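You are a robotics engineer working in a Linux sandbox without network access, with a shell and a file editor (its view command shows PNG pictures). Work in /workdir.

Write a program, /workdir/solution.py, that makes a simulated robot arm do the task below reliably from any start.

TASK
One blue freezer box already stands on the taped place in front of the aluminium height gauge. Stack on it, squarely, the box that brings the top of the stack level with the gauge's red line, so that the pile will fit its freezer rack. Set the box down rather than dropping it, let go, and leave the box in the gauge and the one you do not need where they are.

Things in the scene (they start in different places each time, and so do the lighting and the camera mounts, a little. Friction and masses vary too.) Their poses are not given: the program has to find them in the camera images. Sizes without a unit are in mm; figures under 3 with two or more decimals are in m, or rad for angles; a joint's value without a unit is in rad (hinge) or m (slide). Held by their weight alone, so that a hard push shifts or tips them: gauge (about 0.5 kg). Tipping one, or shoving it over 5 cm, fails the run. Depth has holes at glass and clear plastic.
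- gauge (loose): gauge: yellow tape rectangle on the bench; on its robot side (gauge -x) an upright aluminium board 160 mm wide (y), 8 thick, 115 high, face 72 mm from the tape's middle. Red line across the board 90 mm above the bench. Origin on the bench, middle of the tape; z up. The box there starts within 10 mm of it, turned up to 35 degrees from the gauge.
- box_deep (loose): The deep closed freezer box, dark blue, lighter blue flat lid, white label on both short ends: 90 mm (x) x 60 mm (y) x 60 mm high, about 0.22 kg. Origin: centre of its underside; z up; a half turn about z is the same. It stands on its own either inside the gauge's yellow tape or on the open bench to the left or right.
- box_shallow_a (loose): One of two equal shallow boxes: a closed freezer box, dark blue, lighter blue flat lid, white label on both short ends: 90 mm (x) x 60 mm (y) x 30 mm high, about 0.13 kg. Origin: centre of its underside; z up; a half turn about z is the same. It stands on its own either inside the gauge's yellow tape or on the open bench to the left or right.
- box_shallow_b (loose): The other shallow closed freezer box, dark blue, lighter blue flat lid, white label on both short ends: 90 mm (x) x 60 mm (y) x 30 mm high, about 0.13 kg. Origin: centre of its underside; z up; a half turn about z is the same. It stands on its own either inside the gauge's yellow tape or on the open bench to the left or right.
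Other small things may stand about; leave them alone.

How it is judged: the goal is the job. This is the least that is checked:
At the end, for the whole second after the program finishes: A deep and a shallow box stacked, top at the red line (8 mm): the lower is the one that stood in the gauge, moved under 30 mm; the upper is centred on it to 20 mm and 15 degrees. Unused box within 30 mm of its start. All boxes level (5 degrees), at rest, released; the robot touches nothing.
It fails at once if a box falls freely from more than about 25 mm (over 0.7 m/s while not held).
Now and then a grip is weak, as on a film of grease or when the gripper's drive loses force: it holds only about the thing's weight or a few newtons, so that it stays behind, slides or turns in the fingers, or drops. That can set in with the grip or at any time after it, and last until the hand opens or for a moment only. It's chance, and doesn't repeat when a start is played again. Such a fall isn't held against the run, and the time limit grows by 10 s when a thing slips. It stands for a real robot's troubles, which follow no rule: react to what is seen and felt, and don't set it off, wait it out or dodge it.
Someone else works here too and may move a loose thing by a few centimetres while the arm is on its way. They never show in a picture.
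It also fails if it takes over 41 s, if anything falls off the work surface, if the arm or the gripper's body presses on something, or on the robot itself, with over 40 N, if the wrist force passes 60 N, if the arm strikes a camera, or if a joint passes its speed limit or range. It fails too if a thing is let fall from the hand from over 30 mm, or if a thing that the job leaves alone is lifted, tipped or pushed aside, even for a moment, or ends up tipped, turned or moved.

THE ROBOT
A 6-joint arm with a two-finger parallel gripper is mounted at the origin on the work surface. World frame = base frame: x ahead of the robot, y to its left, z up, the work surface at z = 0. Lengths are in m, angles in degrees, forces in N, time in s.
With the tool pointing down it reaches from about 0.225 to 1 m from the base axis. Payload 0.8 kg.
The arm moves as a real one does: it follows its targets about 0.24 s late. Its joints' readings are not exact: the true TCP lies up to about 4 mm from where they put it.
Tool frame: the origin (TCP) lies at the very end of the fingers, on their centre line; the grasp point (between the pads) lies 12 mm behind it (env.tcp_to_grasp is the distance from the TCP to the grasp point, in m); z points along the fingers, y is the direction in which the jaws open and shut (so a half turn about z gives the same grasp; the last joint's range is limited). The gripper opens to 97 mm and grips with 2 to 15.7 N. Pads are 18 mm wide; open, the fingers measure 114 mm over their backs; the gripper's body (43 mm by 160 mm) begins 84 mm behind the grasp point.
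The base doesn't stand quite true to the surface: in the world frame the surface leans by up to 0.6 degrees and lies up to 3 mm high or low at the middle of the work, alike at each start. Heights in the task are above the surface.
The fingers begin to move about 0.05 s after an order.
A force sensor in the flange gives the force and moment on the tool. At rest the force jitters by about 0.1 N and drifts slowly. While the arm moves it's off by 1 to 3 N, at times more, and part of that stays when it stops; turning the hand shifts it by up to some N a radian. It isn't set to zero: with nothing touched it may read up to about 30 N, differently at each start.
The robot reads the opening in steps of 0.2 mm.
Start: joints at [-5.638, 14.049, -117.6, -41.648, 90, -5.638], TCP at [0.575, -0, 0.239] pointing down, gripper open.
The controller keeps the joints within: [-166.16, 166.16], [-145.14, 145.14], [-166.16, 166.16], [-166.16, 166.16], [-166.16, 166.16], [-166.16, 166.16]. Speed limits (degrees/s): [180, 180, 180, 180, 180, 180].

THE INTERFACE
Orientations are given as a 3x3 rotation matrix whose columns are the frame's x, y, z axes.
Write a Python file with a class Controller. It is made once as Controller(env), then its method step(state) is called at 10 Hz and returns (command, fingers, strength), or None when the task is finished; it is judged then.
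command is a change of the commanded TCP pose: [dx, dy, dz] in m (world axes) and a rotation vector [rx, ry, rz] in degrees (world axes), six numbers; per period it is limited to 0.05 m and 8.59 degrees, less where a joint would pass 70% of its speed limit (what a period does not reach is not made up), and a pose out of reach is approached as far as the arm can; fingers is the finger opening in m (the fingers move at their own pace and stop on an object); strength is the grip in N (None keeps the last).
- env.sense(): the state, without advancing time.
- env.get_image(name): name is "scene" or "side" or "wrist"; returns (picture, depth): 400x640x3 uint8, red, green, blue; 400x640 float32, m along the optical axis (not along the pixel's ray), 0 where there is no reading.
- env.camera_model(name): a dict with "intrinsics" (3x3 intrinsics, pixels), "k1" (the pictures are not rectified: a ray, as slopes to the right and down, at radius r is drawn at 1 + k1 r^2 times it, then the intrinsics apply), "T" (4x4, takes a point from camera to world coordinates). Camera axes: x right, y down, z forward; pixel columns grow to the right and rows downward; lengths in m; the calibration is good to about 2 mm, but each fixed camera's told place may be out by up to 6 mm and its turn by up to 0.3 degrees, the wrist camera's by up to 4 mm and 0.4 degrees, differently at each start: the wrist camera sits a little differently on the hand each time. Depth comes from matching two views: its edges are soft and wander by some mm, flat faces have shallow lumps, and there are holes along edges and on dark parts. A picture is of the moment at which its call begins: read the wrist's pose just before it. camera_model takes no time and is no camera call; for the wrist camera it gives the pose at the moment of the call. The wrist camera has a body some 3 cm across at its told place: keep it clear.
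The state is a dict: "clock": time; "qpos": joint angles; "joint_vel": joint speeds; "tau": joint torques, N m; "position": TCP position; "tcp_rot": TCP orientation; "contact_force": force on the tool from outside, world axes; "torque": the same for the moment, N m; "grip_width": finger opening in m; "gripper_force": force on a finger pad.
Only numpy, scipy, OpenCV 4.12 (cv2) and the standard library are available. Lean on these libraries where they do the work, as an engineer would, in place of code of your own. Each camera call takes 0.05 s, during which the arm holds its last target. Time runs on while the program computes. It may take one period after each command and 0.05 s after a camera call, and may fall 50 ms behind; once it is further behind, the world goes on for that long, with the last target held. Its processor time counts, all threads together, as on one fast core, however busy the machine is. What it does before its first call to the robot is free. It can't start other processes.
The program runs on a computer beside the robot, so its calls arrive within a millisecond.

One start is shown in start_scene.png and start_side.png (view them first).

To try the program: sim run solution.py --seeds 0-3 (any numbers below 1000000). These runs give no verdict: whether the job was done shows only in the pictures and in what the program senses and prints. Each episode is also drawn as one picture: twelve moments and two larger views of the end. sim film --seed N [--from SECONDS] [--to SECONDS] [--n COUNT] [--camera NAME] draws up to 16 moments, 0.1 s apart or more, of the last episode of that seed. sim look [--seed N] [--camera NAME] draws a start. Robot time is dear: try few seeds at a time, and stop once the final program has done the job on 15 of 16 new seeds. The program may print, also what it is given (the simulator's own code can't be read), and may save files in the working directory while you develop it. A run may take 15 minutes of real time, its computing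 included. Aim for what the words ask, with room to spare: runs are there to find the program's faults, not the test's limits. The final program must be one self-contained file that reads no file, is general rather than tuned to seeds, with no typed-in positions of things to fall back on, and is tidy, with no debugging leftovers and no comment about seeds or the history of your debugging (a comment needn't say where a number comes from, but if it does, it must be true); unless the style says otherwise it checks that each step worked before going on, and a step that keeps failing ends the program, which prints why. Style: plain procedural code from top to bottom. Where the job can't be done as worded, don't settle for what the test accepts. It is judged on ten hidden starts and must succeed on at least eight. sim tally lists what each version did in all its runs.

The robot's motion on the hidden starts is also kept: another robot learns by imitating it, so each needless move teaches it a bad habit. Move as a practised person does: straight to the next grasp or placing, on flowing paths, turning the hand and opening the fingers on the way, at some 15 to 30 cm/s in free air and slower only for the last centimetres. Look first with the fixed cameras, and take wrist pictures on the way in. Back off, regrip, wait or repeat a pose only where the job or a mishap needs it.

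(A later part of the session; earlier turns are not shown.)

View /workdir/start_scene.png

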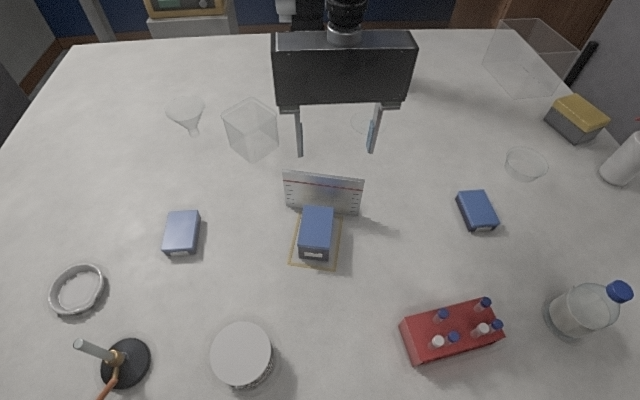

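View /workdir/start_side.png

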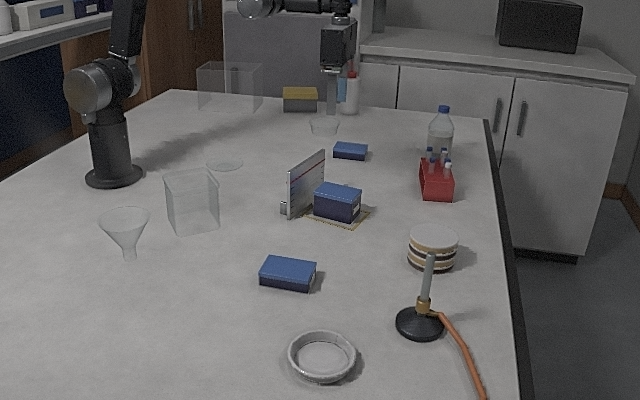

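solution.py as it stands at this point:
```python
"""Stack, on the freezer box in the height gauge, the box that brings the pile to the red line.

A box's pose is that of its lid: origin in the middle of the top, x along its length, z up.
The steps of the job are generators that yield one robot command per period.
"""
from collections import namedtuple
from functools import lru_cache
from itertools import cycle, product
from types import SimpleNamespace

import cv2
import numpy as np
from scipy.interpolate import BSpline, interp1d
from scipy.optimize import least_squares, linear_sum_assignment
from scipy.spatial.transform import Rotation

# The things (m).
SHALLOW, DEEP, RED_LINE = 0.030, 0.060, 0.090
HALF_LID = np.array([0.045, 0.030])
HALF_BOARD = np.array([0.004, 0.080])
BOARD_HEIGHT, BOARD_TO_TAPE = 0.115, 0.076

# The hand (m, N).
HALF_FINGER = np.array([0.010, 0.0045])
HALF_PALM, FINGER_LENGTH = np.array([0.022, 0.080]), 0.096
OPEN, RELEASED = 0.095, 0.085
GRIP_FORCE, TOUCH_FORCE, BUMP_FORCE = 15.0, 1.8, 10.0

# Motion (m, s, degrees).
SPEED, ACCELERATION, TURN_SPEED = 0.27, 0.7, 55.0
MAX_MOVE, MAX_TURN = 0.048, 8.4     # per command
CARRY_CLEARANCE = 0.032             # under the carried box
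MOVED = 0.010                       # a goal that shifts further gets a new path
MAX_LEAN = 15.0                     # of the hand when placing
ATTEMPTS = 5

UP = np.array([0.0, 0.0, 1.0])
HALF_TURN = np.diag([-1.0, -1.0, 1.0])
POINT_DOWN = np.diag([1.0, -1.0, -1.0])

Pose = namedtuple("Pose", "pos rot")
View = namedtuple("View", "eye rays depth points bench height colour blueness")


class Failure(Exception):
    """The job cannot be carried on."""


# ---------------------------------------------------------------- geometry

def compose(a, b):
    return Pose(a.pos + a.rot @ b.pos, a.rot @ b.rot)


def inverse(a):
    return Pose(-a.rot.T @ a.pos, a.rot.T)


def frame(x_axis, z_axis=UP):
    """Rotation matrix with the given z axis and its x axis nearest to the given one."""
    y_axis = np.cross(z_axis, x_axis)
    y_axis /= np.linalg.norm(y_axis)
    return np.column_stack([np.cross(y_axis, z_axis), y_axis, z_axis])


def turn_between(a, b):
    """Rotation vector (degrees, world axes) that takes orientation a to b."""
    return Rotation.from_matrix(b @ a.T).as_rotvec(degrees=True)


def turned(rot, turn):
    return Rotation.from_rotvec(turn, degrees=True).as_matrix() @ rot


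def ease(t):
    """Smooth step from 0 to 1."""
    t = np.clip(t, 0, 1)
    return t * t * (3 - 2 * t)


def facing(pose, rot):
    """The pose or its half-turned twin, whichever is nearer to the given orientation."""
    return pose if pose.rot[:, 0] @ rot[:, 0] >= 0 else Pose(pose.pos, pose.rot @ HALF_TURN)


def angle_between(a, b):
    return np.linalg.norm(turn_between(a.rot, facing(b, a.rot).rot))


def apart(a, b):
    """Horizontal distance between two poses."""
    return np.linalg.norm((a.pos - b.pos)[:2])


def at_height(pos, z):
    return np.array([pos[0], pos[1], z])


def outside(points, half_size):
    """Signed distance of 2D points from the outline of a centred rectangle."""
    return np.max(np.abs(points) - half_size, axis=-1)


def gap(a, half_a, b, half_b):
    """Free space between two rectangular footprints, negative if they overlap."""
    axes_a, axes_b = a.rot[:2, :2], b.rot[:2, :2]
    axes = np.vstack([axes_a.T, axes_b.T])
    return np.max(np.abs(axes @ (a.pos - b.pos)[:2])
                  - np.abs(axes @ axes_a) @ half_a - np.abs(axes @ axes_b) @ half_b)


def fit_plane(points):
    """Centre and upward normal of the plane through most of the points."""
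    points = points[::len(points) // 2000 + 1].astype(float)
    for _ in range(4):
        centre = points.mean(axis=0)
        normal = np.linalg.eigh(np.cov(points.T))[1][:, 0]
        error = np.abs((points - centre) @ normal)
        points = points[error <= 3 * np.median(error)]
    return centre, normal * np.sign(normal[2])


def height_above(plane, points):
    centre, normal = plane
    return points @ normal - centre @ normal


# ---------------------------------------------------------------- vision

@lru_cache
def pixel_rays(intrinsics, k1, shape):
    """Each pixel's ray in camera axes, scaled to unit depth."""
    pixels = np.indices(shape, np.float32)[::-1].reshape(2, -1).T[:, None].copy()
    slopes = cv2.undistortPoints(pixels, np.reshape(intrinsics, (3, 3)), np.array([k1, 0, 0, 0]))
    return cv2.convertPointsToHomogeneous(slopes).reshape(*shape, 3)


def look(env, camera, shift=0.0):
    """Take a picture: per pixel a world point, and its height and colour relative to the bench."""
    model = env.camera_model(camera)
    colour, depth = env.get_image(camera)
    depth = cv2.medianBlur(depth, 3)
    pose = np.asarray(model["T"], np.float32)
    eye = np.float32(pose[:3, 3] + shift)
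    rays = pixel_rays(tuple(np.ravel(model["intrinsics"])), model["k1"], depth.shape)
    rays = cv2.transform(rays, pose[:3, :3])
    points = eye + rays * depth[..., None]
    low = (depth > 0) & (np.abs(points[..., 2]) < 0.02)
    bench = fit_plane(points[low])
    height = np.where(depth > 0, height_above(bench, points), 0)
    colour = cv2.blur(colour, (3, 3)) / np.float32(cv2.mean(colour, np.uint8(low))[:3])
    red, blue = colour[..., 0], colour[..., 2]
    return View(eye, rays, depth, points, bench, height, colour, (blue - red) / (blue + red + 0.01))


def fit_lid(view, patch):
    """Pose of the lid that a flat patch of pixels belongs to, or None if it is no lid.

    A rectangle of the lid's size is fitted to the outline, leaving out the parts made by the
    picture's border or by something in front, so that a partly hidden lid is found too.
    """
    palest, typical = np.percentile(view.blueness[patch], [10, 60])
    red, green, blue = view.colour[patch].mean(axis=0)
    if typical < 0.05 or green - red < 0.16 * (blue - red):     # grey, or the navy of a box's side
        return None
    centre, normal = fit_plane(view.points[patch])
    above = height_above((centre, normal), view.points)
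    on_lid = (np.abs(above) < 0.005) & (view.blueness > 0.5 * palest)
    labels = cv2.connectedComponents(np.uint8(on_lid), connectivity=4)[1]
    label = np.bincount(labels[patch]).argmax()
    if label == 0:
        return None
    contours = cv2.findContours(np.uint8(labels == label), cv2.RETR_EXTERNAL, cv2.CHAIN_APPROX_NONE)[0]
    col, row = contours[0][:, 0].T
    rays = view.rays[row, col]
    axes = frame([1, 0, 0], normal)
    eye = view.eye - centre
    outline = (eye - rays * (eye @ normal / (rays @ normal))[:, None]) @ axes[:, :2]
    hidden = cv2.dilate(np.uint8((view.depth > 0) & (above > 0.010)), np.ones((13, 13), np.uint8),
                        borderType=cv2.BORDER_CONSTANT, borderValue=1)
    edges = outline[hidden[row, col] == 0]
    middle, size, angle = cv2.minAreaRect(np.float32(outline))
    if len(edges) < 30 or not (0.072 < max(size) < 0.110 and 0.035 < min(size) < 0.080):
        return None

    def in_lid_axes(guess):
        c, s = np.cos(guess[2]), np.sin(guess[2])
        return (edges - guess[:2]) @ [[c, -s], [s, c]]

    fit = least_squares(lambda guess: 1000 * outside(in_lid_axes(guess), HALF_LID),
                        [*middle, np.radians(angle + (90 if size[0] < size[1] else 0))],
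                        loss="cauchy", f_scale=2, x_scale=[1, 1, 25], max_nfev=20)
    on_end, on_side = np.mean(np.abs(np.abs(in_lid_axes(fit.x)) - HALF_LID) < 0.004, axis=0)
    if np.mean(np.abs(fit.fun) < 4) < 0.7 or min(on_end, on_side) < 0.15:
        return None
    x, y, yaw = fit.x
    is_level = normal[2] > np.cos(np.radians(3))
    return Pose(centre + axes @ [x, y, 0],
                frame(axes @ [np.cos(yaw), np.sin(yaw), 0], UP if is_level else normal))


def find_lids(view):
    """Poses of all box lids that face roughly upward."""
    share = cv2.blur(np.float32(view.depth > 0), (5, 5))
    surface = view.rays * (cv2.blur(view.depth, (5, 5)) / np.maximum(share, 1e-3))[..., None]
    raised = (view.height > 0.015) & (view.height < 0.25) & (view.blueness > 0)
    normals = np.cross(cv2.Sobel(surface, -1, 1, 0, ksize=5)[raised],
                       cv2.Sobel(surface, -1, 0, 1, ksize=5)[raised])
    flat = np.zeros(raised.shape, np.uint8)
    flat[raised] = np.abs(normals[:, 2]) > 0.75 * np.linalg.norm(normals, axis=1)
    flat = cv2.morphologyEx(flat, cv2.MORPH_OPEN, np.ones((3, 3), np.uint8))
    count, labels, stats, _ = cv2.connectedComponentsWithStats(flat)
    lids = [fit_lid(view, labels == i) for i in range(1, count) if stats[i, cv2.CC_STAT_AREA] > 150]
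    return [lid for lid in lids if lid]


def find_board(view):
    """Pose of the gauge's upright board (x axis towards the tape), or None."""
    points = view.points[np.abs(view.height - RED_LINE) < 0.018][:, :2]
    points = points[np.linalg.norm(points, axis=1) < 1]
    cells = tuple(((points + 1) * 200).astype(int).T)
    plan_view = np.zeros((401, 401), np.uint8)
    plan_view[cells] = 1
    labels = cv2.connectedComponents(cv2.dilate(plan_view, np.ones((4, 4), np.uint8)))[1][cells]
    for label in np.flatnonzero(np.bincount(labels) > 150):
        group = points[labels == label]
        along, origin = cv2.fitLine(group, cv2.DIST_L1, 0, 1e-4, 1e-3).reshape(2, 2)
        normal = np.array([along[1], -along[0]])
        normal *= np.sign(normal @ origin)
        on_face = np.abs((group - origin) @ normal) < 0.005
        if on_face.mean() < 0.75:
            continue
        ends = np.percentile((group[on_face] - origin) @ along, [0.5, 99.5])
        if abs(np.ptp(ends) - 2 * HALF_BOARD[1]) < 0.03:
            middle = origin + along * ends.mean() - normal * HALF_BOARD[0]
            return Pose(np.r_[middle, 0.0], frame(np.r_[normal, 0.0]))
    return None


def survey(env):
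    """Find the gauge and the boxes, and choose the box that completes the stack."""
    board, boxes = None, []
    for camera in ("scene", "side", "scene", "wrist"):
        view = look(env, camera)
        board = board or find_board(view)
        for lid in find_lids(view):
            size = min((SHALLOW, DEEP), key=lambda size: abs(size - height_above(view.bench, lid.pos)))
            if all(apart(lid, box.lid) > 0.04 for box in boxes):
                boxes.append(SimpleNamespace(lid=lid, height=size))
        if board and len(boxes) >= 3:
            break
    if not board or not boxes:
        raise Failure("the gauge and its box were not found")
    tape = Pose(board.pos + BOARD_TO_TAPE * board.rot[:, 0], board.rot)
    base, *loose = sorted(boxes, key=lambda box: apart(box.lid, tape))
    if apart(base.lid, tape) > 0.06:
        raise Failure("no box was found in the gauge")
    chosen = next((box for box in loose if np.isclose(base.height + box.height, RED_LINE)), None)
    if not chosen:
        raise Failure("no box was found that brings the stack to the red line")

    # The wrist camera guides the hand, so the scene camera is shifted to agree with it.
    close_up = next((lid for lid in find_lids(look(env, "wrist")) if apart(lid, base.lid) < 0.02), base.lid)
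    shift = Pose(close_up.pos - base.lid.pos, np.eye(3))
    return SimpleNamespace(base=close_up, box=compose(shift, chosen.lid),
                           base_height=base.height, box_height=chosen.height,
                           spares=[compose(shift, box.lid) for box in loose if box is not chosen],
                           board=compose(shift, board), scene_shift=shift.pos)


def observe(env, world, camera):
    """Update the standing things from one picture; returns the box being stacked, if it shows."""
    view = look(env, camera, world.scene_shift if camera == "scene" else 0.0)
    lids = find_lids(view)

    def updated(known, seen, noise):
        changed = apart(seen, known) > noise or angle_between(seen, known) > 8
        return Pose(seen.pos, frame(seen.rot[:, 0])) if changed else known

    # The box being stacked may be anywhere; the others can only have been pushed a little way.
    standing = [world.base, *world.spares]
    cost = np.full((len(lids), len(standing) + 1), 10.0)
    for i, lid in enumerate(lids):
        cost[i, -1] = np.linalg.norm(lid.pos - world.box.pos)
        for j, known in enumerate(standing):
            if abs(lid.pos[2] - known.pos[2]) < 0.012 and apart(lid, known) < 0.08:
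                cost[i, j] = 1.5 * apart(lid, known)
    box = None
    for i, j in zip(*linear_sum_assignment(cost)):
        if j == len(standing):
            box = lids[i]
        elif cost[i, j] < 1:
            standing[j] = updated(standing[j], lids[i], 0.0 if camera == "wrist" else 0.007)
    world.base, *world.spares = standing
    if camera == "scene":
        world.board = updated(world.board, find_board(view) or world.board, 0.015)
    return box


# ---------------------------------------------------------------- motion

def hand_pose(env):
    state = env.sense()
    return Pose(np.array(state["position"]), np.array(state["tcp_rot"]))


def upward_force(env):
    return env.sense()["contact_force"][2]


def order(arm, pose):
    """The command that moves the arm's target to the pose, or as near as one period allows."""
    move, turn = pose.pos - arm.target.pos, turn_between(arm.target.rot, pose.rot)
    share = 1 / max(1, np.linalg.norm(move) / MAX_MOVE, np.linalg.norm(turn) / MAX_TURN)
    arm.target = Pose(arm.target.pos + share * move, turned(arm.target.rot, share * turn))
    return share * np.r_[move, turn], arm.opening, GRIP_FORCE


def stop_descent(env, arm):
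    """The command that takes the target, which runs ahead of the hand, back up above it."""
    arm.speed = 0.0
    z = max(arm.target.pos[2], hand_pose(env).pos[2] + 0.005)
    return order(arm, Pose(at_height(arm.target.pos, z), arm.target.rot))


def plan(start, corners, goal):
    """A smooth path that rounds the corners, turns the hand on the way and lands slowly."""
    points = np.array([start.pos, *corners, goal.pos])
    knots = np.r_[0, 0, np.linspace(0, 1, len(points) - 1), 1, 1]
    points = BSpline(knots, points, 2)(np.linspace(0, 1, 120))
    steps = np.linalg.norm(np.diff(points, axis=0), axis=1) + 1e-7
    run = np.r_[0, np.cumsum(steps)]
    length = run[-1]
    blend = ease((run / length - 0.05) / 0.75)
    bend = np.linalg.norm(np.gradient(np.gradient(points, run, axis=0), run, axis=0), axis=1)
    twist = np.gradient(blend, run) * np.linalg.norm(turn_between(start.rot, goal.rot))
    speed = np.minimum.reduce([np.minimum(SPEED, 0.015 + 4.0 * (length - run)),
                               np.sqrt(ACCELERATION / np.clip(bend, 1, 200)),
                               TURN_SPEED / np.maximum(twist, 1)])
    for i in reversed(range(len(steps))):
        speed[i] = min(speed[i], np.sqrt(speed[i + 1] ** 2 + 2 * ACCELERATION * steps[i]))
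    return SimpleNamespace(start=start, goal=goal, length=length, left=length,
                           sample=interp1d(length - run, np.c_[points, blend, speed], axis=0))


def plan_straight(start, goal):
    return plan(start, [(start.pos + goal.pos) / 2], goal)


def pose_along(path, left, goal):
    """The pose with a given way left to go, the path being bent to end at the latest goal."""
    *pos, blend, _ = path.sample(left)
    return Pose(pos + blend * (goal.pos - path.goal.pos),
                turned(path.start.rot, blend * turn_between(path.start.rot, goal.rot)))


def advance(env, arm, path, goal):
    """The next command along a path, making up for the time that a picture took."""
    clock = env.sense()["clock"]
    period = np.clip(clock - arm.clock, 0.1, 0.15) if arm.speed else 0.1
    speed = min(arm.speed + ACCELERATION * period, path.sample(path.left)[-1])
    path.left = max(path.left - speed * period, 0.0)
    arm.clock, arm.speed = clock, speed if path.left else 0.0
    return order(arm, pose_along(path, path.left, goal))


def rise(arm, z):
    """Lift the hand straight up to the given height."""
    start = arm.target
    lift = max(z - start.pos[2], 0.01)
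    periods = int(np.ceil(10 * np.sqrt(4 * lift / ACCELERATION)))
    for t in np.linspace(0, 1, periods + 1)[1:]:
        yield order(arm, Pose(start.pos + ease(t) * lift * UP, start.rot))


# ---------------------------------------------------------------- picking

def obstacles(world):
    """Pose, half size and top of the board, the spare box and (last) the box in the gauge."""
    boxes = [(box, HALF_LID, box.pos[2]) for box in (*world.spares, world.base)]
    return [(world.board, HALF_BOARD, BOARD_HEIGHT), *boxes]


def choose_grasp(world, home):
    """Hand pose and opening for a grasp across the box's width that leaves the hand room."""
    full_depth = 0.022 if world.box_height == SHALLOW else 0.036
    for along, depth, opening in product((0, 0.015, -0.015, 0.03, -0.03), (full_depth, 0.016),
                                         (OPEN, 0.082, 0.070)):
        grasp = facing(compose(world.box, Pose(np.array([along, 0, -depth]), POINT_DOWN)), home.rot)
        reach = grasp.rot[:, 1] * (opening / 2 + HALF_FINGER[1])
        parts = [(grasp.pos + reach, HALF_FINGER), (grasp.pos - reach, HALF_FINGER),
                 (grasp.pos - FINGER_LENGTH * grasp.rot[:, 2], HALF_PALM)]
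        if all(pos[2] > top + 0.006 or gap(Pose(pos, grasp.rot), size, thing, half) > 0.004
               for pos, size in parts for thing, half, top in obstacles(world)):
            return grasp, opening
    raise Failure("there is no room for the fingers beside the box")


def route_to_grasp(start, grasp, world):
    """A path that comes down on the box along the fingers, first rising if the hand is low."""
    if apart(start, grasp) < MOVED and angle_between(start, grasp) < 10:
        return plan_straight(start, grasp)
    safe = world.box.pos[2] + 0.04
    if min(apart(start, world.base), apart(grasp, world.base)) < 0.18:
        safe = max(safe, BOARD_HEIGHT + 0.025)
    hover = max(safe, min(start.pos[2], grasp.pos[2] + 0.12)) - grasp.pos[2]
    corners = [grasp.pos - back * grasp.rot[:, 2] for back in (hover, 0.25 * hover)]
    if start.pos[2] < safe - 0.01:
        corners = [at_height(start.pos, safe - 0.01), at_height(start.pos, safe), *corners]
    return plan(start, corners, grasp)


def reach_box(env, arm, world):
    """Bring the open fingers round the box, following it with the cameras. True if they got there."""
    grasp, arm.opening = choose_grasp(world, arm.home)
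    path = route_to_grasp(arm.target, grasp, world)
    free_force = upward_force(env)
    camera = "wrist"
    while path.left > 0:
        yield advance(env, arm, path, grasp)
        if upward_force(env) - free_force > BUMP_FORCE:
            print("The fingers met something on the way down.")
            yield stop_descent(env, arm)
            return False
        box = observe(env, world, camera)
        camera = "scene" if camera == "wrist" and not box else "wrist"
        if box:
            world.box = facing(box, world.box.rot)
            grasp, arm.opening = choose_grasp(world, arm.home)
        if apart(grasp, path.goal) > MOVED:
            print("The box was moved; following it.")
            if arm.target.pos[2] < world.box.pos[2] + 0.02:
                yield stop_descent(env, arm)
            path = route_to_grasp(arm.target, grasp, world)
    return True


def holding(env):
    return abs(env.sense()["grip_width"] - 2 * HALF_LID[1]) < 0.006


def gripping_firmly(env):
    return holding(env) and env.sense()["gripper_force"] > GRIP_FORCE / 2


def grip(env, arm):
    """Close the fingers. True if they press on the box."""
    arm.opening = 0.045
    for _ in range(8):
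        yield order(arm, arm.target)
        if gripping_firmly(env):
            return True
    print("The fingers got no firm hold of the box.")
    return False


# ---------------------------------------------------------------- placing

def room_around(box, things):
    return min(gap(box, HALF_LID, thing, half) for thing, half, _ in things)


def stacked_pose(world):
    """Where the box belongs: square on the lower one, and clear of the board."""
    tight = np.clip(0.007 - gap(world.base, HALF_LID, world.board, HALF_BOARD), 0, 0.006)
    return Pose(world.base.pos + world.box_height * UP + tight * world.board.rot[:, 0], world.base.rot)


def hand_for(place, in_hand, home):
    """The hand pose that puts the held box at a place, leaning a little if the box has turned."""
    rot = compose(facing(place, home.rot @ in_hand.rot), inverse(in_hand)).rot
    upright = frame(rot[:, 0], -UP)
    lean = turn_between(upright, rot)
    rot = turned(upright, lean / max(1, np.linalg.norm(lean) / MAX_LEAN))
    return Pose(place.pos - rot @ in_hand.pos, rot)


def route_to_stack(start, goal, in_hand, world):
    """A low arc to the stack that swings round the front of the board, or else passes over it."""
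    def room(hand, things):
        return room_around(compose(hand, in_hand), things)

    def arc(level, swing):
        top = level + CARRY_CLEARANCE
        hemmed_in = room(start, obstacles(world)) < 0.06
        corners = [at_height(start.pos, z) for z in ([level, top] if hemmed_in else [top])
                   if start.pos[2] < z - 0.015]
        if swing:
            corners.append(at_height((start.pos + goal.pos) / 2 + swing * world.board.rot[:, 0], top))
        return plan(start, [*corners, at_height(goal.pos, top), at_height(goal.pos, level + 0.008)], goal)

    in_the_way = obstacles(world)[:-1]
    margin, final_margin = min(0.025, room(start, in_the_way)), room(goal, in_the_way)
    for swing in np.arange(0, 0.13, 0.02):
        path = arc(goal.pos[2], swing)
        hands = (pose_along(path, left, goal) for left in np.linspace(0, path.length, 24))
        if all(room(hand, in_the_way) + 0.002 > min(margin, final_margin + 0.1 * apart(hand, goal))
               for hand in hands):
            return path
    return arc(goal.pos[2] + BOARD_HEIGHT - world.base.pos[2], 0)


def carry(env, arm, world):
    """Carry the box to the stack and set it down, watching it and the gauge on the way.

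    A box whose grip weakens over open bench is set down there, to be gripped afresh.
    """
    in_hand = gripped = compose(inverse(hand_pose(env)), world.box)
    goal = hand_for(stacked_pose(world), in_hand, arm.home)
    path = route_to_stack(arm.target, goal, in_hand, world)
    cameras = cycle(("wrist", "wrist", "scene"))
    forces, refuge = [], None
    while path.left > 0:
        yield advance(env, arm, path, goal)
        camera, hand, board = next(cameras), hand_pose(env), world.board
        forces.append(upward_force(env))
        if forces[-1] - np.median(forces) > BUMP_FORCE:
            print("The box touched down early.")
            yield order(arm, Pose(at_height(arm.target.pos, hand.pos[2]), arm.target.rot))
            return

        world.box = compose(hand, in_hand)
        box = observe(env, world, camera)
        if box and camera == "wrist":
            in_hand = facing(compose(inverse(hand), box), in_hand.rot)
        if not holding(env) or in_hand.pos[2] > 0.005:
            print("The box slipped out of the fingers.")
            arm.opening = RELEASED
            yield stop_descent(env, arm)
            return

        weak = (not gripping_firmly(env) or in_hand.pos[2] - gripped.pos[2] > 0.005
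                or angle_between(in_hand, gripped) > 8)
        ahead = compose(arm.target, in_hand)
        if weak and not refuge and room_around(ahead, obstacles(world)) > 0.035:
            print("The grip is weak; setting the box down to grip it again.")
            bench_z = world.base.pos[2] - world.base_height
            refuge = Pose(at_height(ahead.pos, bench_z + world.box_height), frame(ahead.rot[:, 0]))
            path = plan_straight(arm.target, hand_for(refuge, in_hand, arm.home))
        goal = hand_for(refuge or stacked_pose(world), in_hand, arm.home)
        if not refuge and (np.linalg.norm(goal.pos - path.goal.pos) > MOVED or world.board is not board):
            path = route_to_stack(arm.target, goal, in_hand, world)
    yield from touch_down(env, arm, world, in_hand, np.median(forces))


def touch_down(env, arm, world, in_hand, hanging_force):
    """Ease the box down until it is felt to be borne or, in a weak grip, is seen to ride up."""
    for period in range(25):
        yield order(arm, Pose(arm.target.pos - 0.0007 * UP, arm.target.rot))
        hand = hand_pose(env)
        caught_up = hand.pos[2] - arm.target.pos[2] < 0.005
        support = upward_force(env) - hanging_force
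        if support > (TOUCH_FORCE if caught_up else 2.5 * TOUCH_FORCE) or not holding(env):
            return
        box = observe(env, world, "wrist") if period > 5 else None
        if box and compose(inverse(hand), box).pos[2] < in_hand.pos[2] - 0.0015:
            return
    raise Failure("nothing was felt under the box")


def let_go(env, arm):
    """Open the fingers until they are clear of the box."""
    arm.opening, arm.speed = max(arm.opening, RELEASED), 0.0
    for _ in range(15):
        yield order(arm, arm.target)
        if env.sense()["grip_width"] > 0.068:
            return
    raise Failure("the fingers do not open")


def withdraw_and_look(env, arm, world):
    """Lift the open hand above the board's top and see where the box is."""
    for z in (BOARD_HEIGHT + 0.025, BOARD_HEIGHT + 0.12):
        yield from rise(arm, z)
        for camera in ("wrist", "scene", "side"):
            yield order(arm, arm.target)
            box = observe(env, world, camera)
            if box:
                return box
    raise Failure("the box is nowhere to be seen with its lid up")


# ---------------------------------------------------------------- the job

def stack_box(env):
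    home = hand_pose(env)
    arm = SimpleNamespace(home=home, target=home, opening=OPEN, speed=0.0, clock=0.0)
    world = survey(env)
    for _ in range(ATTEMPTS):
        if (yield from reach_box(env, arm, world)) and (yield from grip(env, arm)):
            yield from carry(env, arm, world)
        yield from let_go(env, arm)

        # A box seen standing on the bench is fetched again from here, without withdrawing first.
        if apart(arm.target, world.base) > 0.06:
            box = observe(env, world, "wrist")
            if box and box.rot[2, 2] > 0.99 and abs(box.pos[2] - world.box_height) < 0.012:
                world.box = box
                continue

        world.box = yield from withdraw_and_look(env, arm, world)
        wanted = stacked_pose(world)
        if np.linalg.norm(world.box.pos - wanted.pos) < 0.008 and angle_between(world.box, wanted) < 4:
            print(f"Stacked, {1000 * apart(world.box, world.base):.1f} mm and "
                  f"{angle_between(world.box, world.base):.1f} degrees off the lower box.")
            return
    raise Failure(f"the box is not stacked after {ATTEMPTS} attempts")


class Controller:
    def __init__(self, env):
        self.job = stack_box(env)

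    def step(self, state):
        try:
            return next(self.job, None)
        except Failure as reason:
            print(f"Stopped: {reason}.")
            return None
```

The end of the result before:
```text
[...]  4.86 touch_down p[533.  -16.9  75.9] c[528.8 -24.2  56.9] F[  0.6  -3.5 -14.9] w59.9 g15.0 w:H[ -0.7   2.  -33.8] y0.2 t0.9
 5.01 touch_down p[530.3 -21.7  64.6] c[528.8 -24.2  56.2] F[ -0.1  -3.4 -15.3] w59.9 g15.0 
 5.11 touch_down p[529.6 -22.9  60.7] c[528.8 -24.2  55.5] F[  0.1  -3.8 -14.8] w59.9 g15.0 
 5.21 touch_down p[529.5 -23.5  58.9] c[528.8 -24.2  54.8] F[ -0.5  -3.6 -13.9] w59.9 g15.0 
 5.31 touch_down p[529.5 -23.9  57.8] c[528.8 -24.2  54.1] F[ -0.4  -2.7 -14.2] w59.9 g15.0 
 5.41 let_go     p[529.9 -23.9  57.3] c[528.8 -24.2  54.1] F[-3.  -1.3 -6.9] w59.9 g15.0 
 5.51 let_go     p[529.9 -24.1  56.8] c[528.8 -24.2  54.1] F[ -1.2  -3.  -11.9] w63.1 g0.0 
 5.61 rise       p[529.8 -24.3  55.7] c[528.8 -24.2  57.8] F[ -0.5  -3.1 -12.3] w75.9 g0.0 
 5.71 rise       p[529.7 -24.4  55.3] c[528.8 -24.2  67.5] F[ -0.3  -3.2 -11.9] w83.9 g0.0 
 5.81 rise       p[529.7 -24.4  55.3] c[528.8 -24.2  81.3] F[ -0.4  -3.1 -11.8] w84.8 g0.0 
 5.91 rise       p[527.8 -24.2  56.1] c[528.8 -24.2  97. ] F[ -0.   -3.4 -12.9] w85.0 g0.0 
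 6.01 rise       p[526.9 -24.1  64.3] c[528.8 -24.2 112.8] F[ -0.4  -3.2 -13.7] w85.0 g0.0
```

```bash
cd /workdir; cat > edit.py <<'E'
s=open('solution.py').read()
def rep(a,b):
    global s
    assert s.count(a)==1,a
    s=s.replace(a,b)
rep('''    lids = [fit_lid(view, labels == i) for i in range(1, count) if stats[i, cv2.CC_STAT_AREA] > 150]
    return [lid for lid in lids if lid]
''','''    lids = []
    for label in range(1, count):
        lid = fit_lid(view, labels == label) if stats[label, cv2.CC_STAT_AREA] > 150 else None
        if lid and all(distance(lid, other) > 0.02 for other in lids):
            lids.append(lid)
    return lids
''')
rep('def apart(','''def distance(a, b):
    return np.linalg.norm(a.pos - b.pos)


def apart(''')
rep('np.linalg.norm(lid.pos - world.box.pos)','distance(lid, world.box)')
rep('np.linalg.norm(goal.pos - path.goal.pos)','distance(goal, path.goal)')
rep('np.linalg.norm(world.box.pos - wanted.pos)','distance(world.box, wanted)')
rep('''        if box:
            world.box = facing''','''        if box and apart(box, world.box) < 0.12:
            world.box = facing''')
rep('''        if box and camera == "wrist":
            in_hand = facing(compose(inverse(hand), box), in_hand.rot)
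        if not holding(env) or in_hand.pos[2] > 0.005:
''','''        astray = box and (box.pos[2] < hand.pos[2] - 0.005 or apart(box, hand) > 0.05)
        if box and not astray and camera == "wrist":
            in_hand = facing(compose(inverse(hand), box), in_hand.rot)
        if not holding(env) or (astray and not gripping_firmly(env)):
''')
open('solution.py','w').write(s)
E
python3 edit.py; sed -n '1,50p;215,520p' solution.py
```

```bash
cd /workdir; sim run solution.py --seeds 100-107
```

```text
"""Stack, on the freezer box in the height gauge, the box that brings the pile to the red line.

A box's pose is that of its lid: origin in the middle of the top, x along its length, z up.
The steps of the job are generators that yield one robot command per period.
"""
from collections import namedtuple
from functools import lru_cache
from itertools import cycle, product
from types import SimpleNamespace

import cv2
import numpy as np
from scipy.interpolate import BSpline, interp1d
from scipy.optimize import least_squares, linear_sum_assignment
from scipy.spatial.transform import Rotation

# The things (m).
SHALLOW, DEEP, RED_LINE = 0.030, 0.060, 0.090
HALF_LID = np.array([0.045, 0.030])
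HALF_BOARD = np.array([0.004, 0.080])
BOARD_HEIGHT, BOARD_TO_TAPE = 0.115, 0.076

# The hand (m, N).
HALF_FINGER = np.array([0.010, 0.0045])
HALF_PALM, FINGER_LENGTH = np.array([0.022, 0.080]), 0.096
OPEN, RELEASED = 0.095, 0.085
GRIP_FORCE, TOUCH_FORCE, BUMP_FORCE = 15.0, 1.8, 10.0

# Motion (m, s, degrees).
SPEED, ACCELERATION, TURN_SPEED = 0.27, 0.7, 55.0
MAX_MOVE, MAX_TURN = 0.048, 8.4     # per command
CARRY_CLEARANCE = 0.032             # under the carried box
MOVED = 0.010                       # a goal that shifts further gets a new path
MAX_LEAN = 15.0                     # of the hand when placing
ATTEMPTS = 5

UP = np.array([0.0, 0.0, 1.0])
HALF_TURN = np.diag([-1.0, -1.0, 1.0])
POINT_DOWN = np.diag([1.0, -1.0, -1.0])

Pose = namedtuple("Pose", "pos rot")
View = namedtuple("View", "eye rays depth points bench height colour blueness")


class Failure(Exception):
    """The job cannot be carried on."""


# ---------------------------------------------------------------- geometry

    flat = cv2.morphologyEx(flat, cv2.MORPH_OPEN, np.ones((3, 3), np.uint8))
    count, labels, stats, _ = cv2.connectedComponentsWithStats(flat)
    lids = []
    for label in range(1, count):
        lid = fit_lid(view, labels == label) if stats[label, cv2.CC_STAT_AREA] > 150 else None
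        if lid and all(distance(lid, other) > 0.02 for other in lids):
            lids.append(lid)
    return lids


def find_board(view):
    """Pose of the gauge's upright board (x axis towards the tape), or None."""
    points = view.points[np.abs(view.height - RED_LINE) < 0.018][:, :2]
    points = points[np.linalg.norm(points, axis=1) < 1]
    cells = tuple(((points + 1) * 200).astype(int).T)
    plan_view = np.zeros((401, 401), np.uint8)
    plan_view[cells] = 1
    labels = cv2.connectedComponents(cv2.dilate(plan_view, np.ones((4, 4), np.uint8)))[1][cells]
    for label in np.flatnonzero(np.bincount(labels) > 150):
        group = points[labels == label]
        along, origin = cv2.fitLine(group, cv2.DIST_L1, 0, 1e-4, 1e-3).reshape(2, 2)
        normal = np.array([along[1], -along[0]])
        normal *= np.sign(normal @ origin)
        on_face = np.abs((group - origin) @ normal) < 0.005
        if on_face.mean() < 0.75:
            continue
        ends = np.percentile((group[on_face] - origin) @ along, [0.5, 99.5])
        if abs(np.ptp(ends) - 2 * HALF_BOARD[1]) < 0.03:
            middle = origin + along * ends.mean() - normal * HALF_BOARD[0]
            return Pose(np.r_[middle, 0.0], frame(np.r_[normal, 0.0]))
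    return None


def survey(env):
    """Find the gauge and the boxes, and choose the box that completes the stack."""
    board, boxes = None, []
    for camera in ("scene", "side", "scene", "wrist"):
        view = look(env, camera)
        board = board or find_board(view)
        for lid in find_lids(view):
            size = min((SHALLOW, DEEP), key=lambda size: abs(size - height_above(view.bench, lid.pos)))
            if all(apart(lid, box.lid) > 0.04 for box in boxes):
                boxes.append(SimpleNamespace(lid=lid, height=size))
        if board and len(boxes) >= 3:
            break
    if not board or not boxes:
        raise Failure("the gauge and its box were not found")
    tape = Pose(board.pos + BOARD_TO_TAPE * board.rot[:, 0], board.rot)
    base, *loose = sorted(boxes, key=lambda box: apart(box.lid, tape))
    if apart(base.lid, tape) > 0.06:
        raise Failure("no box was found in the gauge")
    chosen = next((box for box in loose if np.isclose(base.height + box.height, RED_LINE)), None)
    if not chosen:
        raise Failure("no box was found that brings the stack to the red line")

    # The wrist camera guides the hand, so the scene camera is shifted to agree with it.
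    close_up = next((lid for lid in find_lids(look(env, "wrist")) if apart(lid, base.lid) < 0.02), base.lid)
    shift = Pose(close_up.pos - base.lid.pos, np.eye(3))
    return SimpleNamespace(base=close_up, box=compose(shift, chosen.lid),
                           base_height=base.height, box_height=chosen.height,
                           spares=[compose(shift, box.lid) for box in loose if box is not chosen],
                           board=compose(shift, board), scene_shift=shift.pos)


def observe(env, world, camera):
    """Update the standing things from one picture; returns the box being stacked, if it shows."""
    view = look(env, camera, world.scene_shift if camera == "scene" else 0.0)
    lids = find_lids(view)

    def updated(known, seen, noise):
        changed = apart(seen, known) > noise or angle_between(seen, known) > 8
        return Pose(seen.pos, frame(seen.rot[:, 0])) if changed else known

    # The box being stacked may be anywhere; the others can only have been pushed a little way.
    standing = [world.base, *world.spares]
    cost = np.full((len(lids), len(standing) + 1), 10.0)
    for i, lid in enumerate(lids):
        cost[i, -1] = distance(lid, world.box)
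        for j, known in enumerate(standing):
            if abs(lid.pos[2] - known.pos[2]) < 0.012 and apart(lid, known) < 0.08:
                cost[i, j] = 1.5 * apart(lid, known)
    box = None
    for i, j in zip(*linear_sum_assignment(cost)):
        if j == len(standing):
            box = lids[i]
        elif cost[i, j] < 1:
            standing[j] = updated(standing[j], lids[i], 0.0 if camera == "wrist" else 0.007)
    world.base, *world.spares = standing
    if camera == "scene":
        world.board = updated(world.board, find_board(view) or world.board, 0.015)
    return box


# ---------------------------------------------------------------- motion

def hand_pose(env):
    state = env.sense()
    return Pose(np.array(state["position"]), np.array(state["tcp_rot"]))


def upward_force(env):
    return env.sense()["contact_force"][2]


def order(arm, pose):
    """The command that moves the arm's target to the pose, or as near as one period allows."""
    move, turn = pose.pos - arm.target.pos, turn_between(arm.target.rot, pose.rot)
    share = 1 / max(1, np.linalg.norm(move) / MAX_MOVE, np.linalg.norm(turn) / MAX_TURN)
    arm.target = Pose(arm.target.pos + share * move, turned(arm.target.rot, share * turn))
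    return share * np.r_[move, turn], arm.opening, GRIP_FORCE


def stop_descent(env, arm):
    """The command that takes the target, which runs ahead of the hand, back up above it."""
    arm.speed = 0.0
    z = max(arm.target.pos[2], hand_pose(env).pos[2] + 0.005)
    return order(arm, Pose(at_height(arm.target.pos, z), arm.target.rot))


def plan(start, corners, goal):
    """A smooth path that rounds the corners, turns the hand on the way and lands slowly."""
    points = np.array([start.pos, *corners, goal.pos])
    knots = np.r_[0, 0, np.linspace(0, 1, len(points) - 1), 1, 1]
    points = BSpline(knots, points, 2)(np.linspace(0, 1, 120))
    steps = np.linalg.norm(np.diff(points, axis=0), axis=1) + 1e-7
    run = np.r_[0, np.cumsum(steps)]
    length = run[-1]
    blend = ease((run / length - 0.05) / 0.75)
    bend = np.linalg.norm(np.gradient(np.gradient(points, run, axis=0), run, axis=0), axis=1)
    twist = np.gradient(blend, run) * np.linalg.norm(turn_between(start.rot, goal.rot))
    speed = np.minimum.reduce([np.minimum(SPEED, 0.015 + 4.0 * (length - run)),
                               np.sqrt(ACCELERATION / np.clip(bend, 1, 200)),
                               TURN_SPEED / np.maximum(twist, 1)])
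    for i in reversed(range(len(steps))):
        speed[i] = min(speed[i], np.sqrt(speed[i + 1] ** 2 + 2 * ACCELERATION * steps[i]))
    return SimpleNamespace(start=start, goal=goal, length=length, left=length,
                           sample=interp1d(length - run, np.c_[points, blend, speed], axis=0))


def plan_straight(start, goal):
    return plan(start, [(start.pos + goal.pos) / 2], goal)


def pose_along(path, left, goal):
    """The pose with a given way left to go, the path being bent to end at the latest goal."""
    *pos, blend, _ = path.sample(left)
    return Pose(pos + blend * (goal.pos - path.goal.pos),
                turned(path.start.rot, blend * turn_between(path.start.rot, goal.rot)))


def advance(env, arm, path, goal):
    """The next command along a path, making up for the time that a picture took."""
    clock = env.sense()["clock"]
    period = np.clip(clock - arm.clock, 0.1, 0.15) if arm.speed else 0.1
    speed = min(arm.speed + ACCELERATION * period, path.sample(path.left)[-1])
    path.left = max(path.left - speed * period, 0.0)
    arm.clock, arm.speed = clock, speed if path.left else 0.0
    return order(arm, pose_along(path, path.left, goal))


def rise(arm, z):
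    """Lift the hand straight up to the given height."""
    start = arm.target
    lift = max(z - start.pos[2], 0.01)
    periods = int(np.ceil(10 * np.sqrt(4 * lift / ACCELERATION)))
    for t in np.linspace(0, 1, periods + 1)[1:]:
        yield order(arm, Pose(start.pos + ease(t) * lift * UP, start.rot))


# ---------------------------------------------------------------- picking

def obstacles(world):
    """Pose, half size and top of the board, the spare box and (last) the box in the gauge."""
    boxes = [(box, HALF_LID, box.pos[2]) for box in (*world.spares, world.base)]
    return [(world.board, HALF_BOARD, BOARD_HEIGHT), *boxes]


def choose_grasp(world, home):
    """Hand pose and opening for a grasp across the box's width that leaves the hand room."""
    full_depth = 0.022 if world.box_height == SHALLOW else 0.036
    for along, depth, opening in product((0, 0.015, -0.015, 0.03, -0.03), (full_depth, 0.016),
                                         (OPEN, 0.082, 0.070)):
        grasp = facing(compose(world.box, Pose(np.array([along, 0, -depth]), POINT_DOWN)), home.rot)
        reach = grasp.rot[:, 1] * (opening / 2 + HALF_FINGER[1])
        parts = [(grasp.pos + reach, HALF_FINGER), (grasp.pos - reach, HALF_FINGER),
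                 (grasp.pos - FINGER_LENGTH * grasp.rot[:, 2], HALF_PALM)]
        if all(pos[2] > top + 0.006 or gap(Pose(pos, grasp.rot), size, thing, half) > 0.004
               for pos, size in parts for thing, half, top in obstacles(world)):
            return grasp, opening
    raise Failure("there is no room for the fingers beside the box")


def route_to_grasp(start, grasp, world):
    """A path that comes down on the box along the fingers, first rising if the hand is low."""
    if apart(start, grasp) < MOVED and angle_between(start, grasp) < 10:
        return plan_straight(start, grasp)
    safe = world.box.pos[2] + 0.04
    if min(apart(start, world.base), apart(grasp, world.base)) < 0.18:
        safe = max(safe, BOARD_HEIGHT + 0.025)
    hover = max(safe, min(start.pos[2], grasp.pos[2] + 0.12)) - grasp.pos[2]
    corners = [grasp.pos - back * grasp.rot[:, 2] for back in (hover, 0.25 * hover)]
    if start.pos[2] < safe - 0.01:
        corners = [at_height(start.pos, safe - 0.01), at_height(start.pos, safe), *corners]
    return plan(start, corners, grasp)


def reach_box(env, arm, world):
    """Bring the open fingers round the box, following it with the cameras. True if they got there."""
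    grasp, arm.opening = choose_grasp(world, arm.home)
    path = route_to_grasp(arm.target, grasp, world)
    free_force = upward_force(env)
    camera = "wrist"
    while path.left > 0:
        yield advance(env, arm, path, grasp)
        if upward_force(env) - free_force > BUMP_FORCE:
            print("The fingers met something on the way down.")
            yield stop_descent(env, arm)
            return False
        box = observe(env, world, camera)
        camera = "scene" if camera == "wrist" and not box else "wrist"
        if box and apart(box, world.box) < 0.12:
            world.box = facing(box, world.box.rot)
            grasp, arm.opening = choose_grasp(world, arm.home)
        if apart(grasp, path.goal) > MOVED:
            print("The box was moved; following it.")
            if arm.target.pos[2] < world.box.pos[2] + 0.02:
                yield stop_descent(env, arm)
            path = route_to_grasp(arm.target, grasp, world)
    return True


def holding(env):
    return abs(env.sense()["grip_width"] - 2 * HALF_LID[1]) < 0.006


def gripping_firmly(env):
    return holding(env) and env.sense()["gripper_force"] > GRIP_FORCE / 2


def grip(env, arm):
    """Close the fingers. True if they press on the box."""
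    arm.opening = 0.045
    for _ in range(8):
        yield order(arm, arm.target)
        if gripping_firmly(env):
            return True
    print("The fingers got no firm hold of the box.")
    return False


# ---------------------------------------------------------------- placing

def room_around(box, things):
    return min(gap(box, HALF_LID, thing, half) for thing, half, _ in things)


def stacked_pose(world):
    """Where the box belongs: square on the lower one, and clear of the board."""
    tight = np.clip(0.007 - gap(world.base, HALF_LID, world.board, HALF_BOARD), 0, 0.006)
    return Pose(world.base.pos + world.box_height * UP + tight * world.board.rot[:, 0], world.base.rot)


def hand_for(place, in_hand, home):
    """The hand pose that puts the held box at a place, leaning a little if the box has turned."""
    rot = compose(facing(place, home.rot @ in_hand.rot), inverse(in_hand)).rot
    upright = frame(rot[:, 0], -UP)
    lean = turn_between(upright, rot)
    rot = turned(upright, lean / max(1, np.linalg.norm(lean) / MAX_LEAN))
    return Pose(place.pos - rot @ in_hand.pos, rot)


def route_to_stack(start, goal, in_hand, world):
    """A low arc to the stack that swings round the front of the board, or else passes over it."""
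    def room(hand, things):
        return room_around(compose(hand, in_hand), things)

    def arc(level, swing):
        top = level + CARRY_CLEARANCE
        hemmed_in = room(start, obstacles(world)) < 0.06
        corners = [at_height(start.pos, z) for z in ([level, top] if hemmed_in else [top])
                   if start.pos[2] < z - 0.015]
        if swing:
            corners.append(at_height((start.pos + goal.pos) / 2 + swing * world.board.rot[:, 0], top))
        return plan(start, [*corners, at_height(goal.pos, top), at_height(goal.pos, level + 0.008)], goal)

    in_the_way = obstacles(world)[:-1]
    margin, final_margin = min(0.025, room(start, in_the_way)), room(goal, in_the_way)
    for swing in np.arange(0, 0.13, 0.02):
        path = arc(goal.pos[2], swing)
        hands = (pose_along(path, left, goal) for left in np.linspace(0, path.length, 24))
        if all(room(hand, in_the_way) + 0.002 > min(margin, final_margin + 0.1 * apart(hand, goal))
               for hand in hands):
            return path
    return arc(goal.pos[2] + BOARD_HEIGHT - world.base.pos[2], 0)


def carry(env, arm, world):
    """Carry the box to the stack and set it down, watching it and the gauge on the way.

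    A box whose grip weakens over open bench is set down there, to be gripped afresh.
    """
    in_hand = gripped = compose(inverse(hand_pose(env)), world.box)
    goal = hand_for(stacked_pose(world), in_hand, arm.home)
    path = route_to_stack(arm.target, goal, in_hand, world)
    cameras = cycle(("wrist", "wrist", "scene"))
    forces, refuge = [], None
```

```text
seed 100: ran (7.37 s, 0.07 s of it while the program computed)
  peaks (forces smoothed over 0.04 s; joint_speed as a share of its limit): {'wrist_N': 5.84, 'joint_speed': 0.19}
  printed:
    Stacked, 0.8 mm and 0.4 degrees off the lower box.
seed 101: ran (7.67 s, 0.07 s of it while the program computed)
  peaks (forces smoothed over 0.04 s; joint_speed as a share of its limit): {'wrist_N': 4.44, 'joint_speed': 0.16}
  printed:
    Stacked, 2.2 mm and 0.1 degrees off the lower box.
seed 102: ran (7.41 s, 0.06 s of it while the program computed)
  peaks (forces smoothed over 0.04 s; joint_speed as a share of its limit): {'wrist_N': 5.16, 'joint_speed': 0.3}
  printed:
    Stacked, 0.9 mm and 0.0 degrees off the lower box.
seed 103: ran (7.3 s, 0.05 s of it while the program computed)
  peaks (forces smoothed over 0.04 s; joint_speed as a share of its limit): {'wrist_N': 7.06, 'joint_speed': 0.18}
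  printed:
    Stacked, 1.0 mm and 0.1 degrees off the lower box.
seed 104: ran (10.1 s)
  peaks (forces smoothed over 0.04 s; joint_speed as a share of its limit): {'wrist_N': 4.64, 'joint_speed': 0.26}
  printed:
    The box slipped out of the fingers.
    Stacked, 0.7 mm and 0.2 degrees off the lower box.
seed 105: ran (8.15 s, 0.05 s of it while the program computed)
  peaks (forces smoothed over 0.04 s; joint_speed as a share of its limit): {'wrist_N': 6.66, 'joint_speed': 0.17}; upsets: ['box_shallow_a was moved 29 mm at 4.2 s']
  printed:
    Stacked, 0.4 mm and 0.1 degrees off the lower box.
seed 106: ran (7.42 s, 0.07 s of it while the program computed)
  peaks (forces smoothed over 0.04 s; joint_speed as a share of its limit): {'wrist_N': 6.38, 'joint_speed': 0.23}
  printed:
    Stacked, 1.8 mm and 0.3 degrees off the lower box.
seed 107: ran (7.65 s, 0.05 s of it while the program computed)
  peaks (forces smoothed over 0.04 s; joint_speed as a share of its limit): {'wrist_N': 5.64, 'joint_speed': 0.36}
  printed:
    Stacked, 1.6 mm and 0.1 degrees off the lower box.
seed 100 drawn, picture: /workdir/pics/film_35_100.png
seed 101 drawn, picture: /workdir/pics/film_35_101.png
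seed 102 drawn, picture: /workdir/pics/film_35_102.png
seed 103 drawn, picture: /workdir/pics/film_35_103.png
seed 104 drawn, picture: /workdir/pics/film_35_104.png
seed 105 drawn, picture: /workdir/pics/film_35_105.png
seed 106 drawn, picture: /workdir/pics/film_35_106.png
seed 107 drawn, picture: /workdir/pics/film_35_107.png
8 run
```

View /workdir/pics/film_35_105.png

```bash
cd /workdir; sim film --seed 104 --from 2.3 --to 5.3 --n 16 --camera side
```

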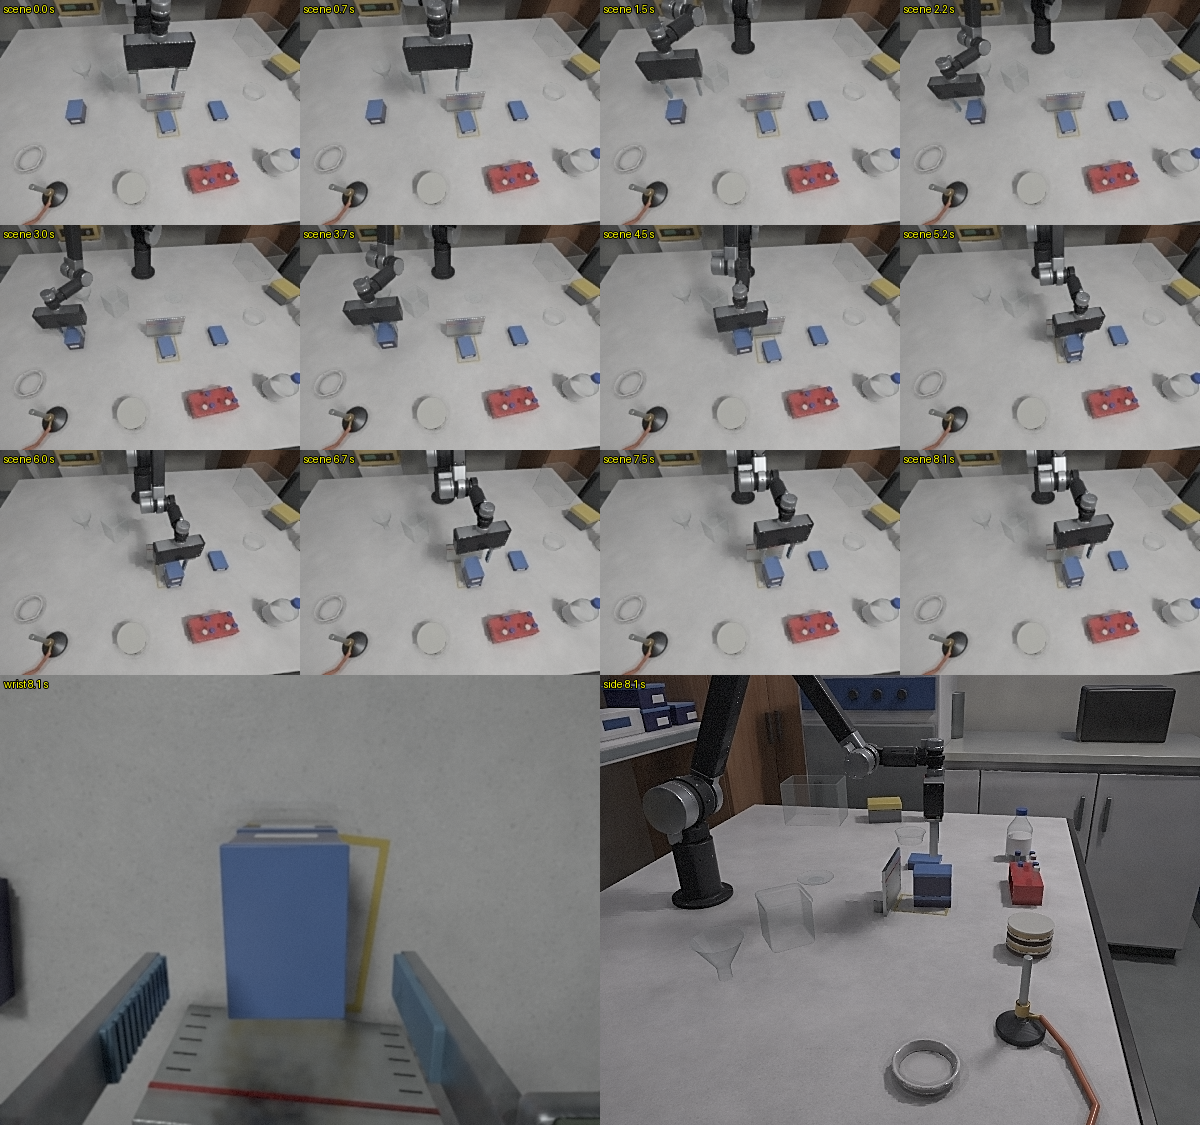

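```text
picture: /workdir/pics/part_0_104.png
```

View /workdir/pics/part_0_104.png

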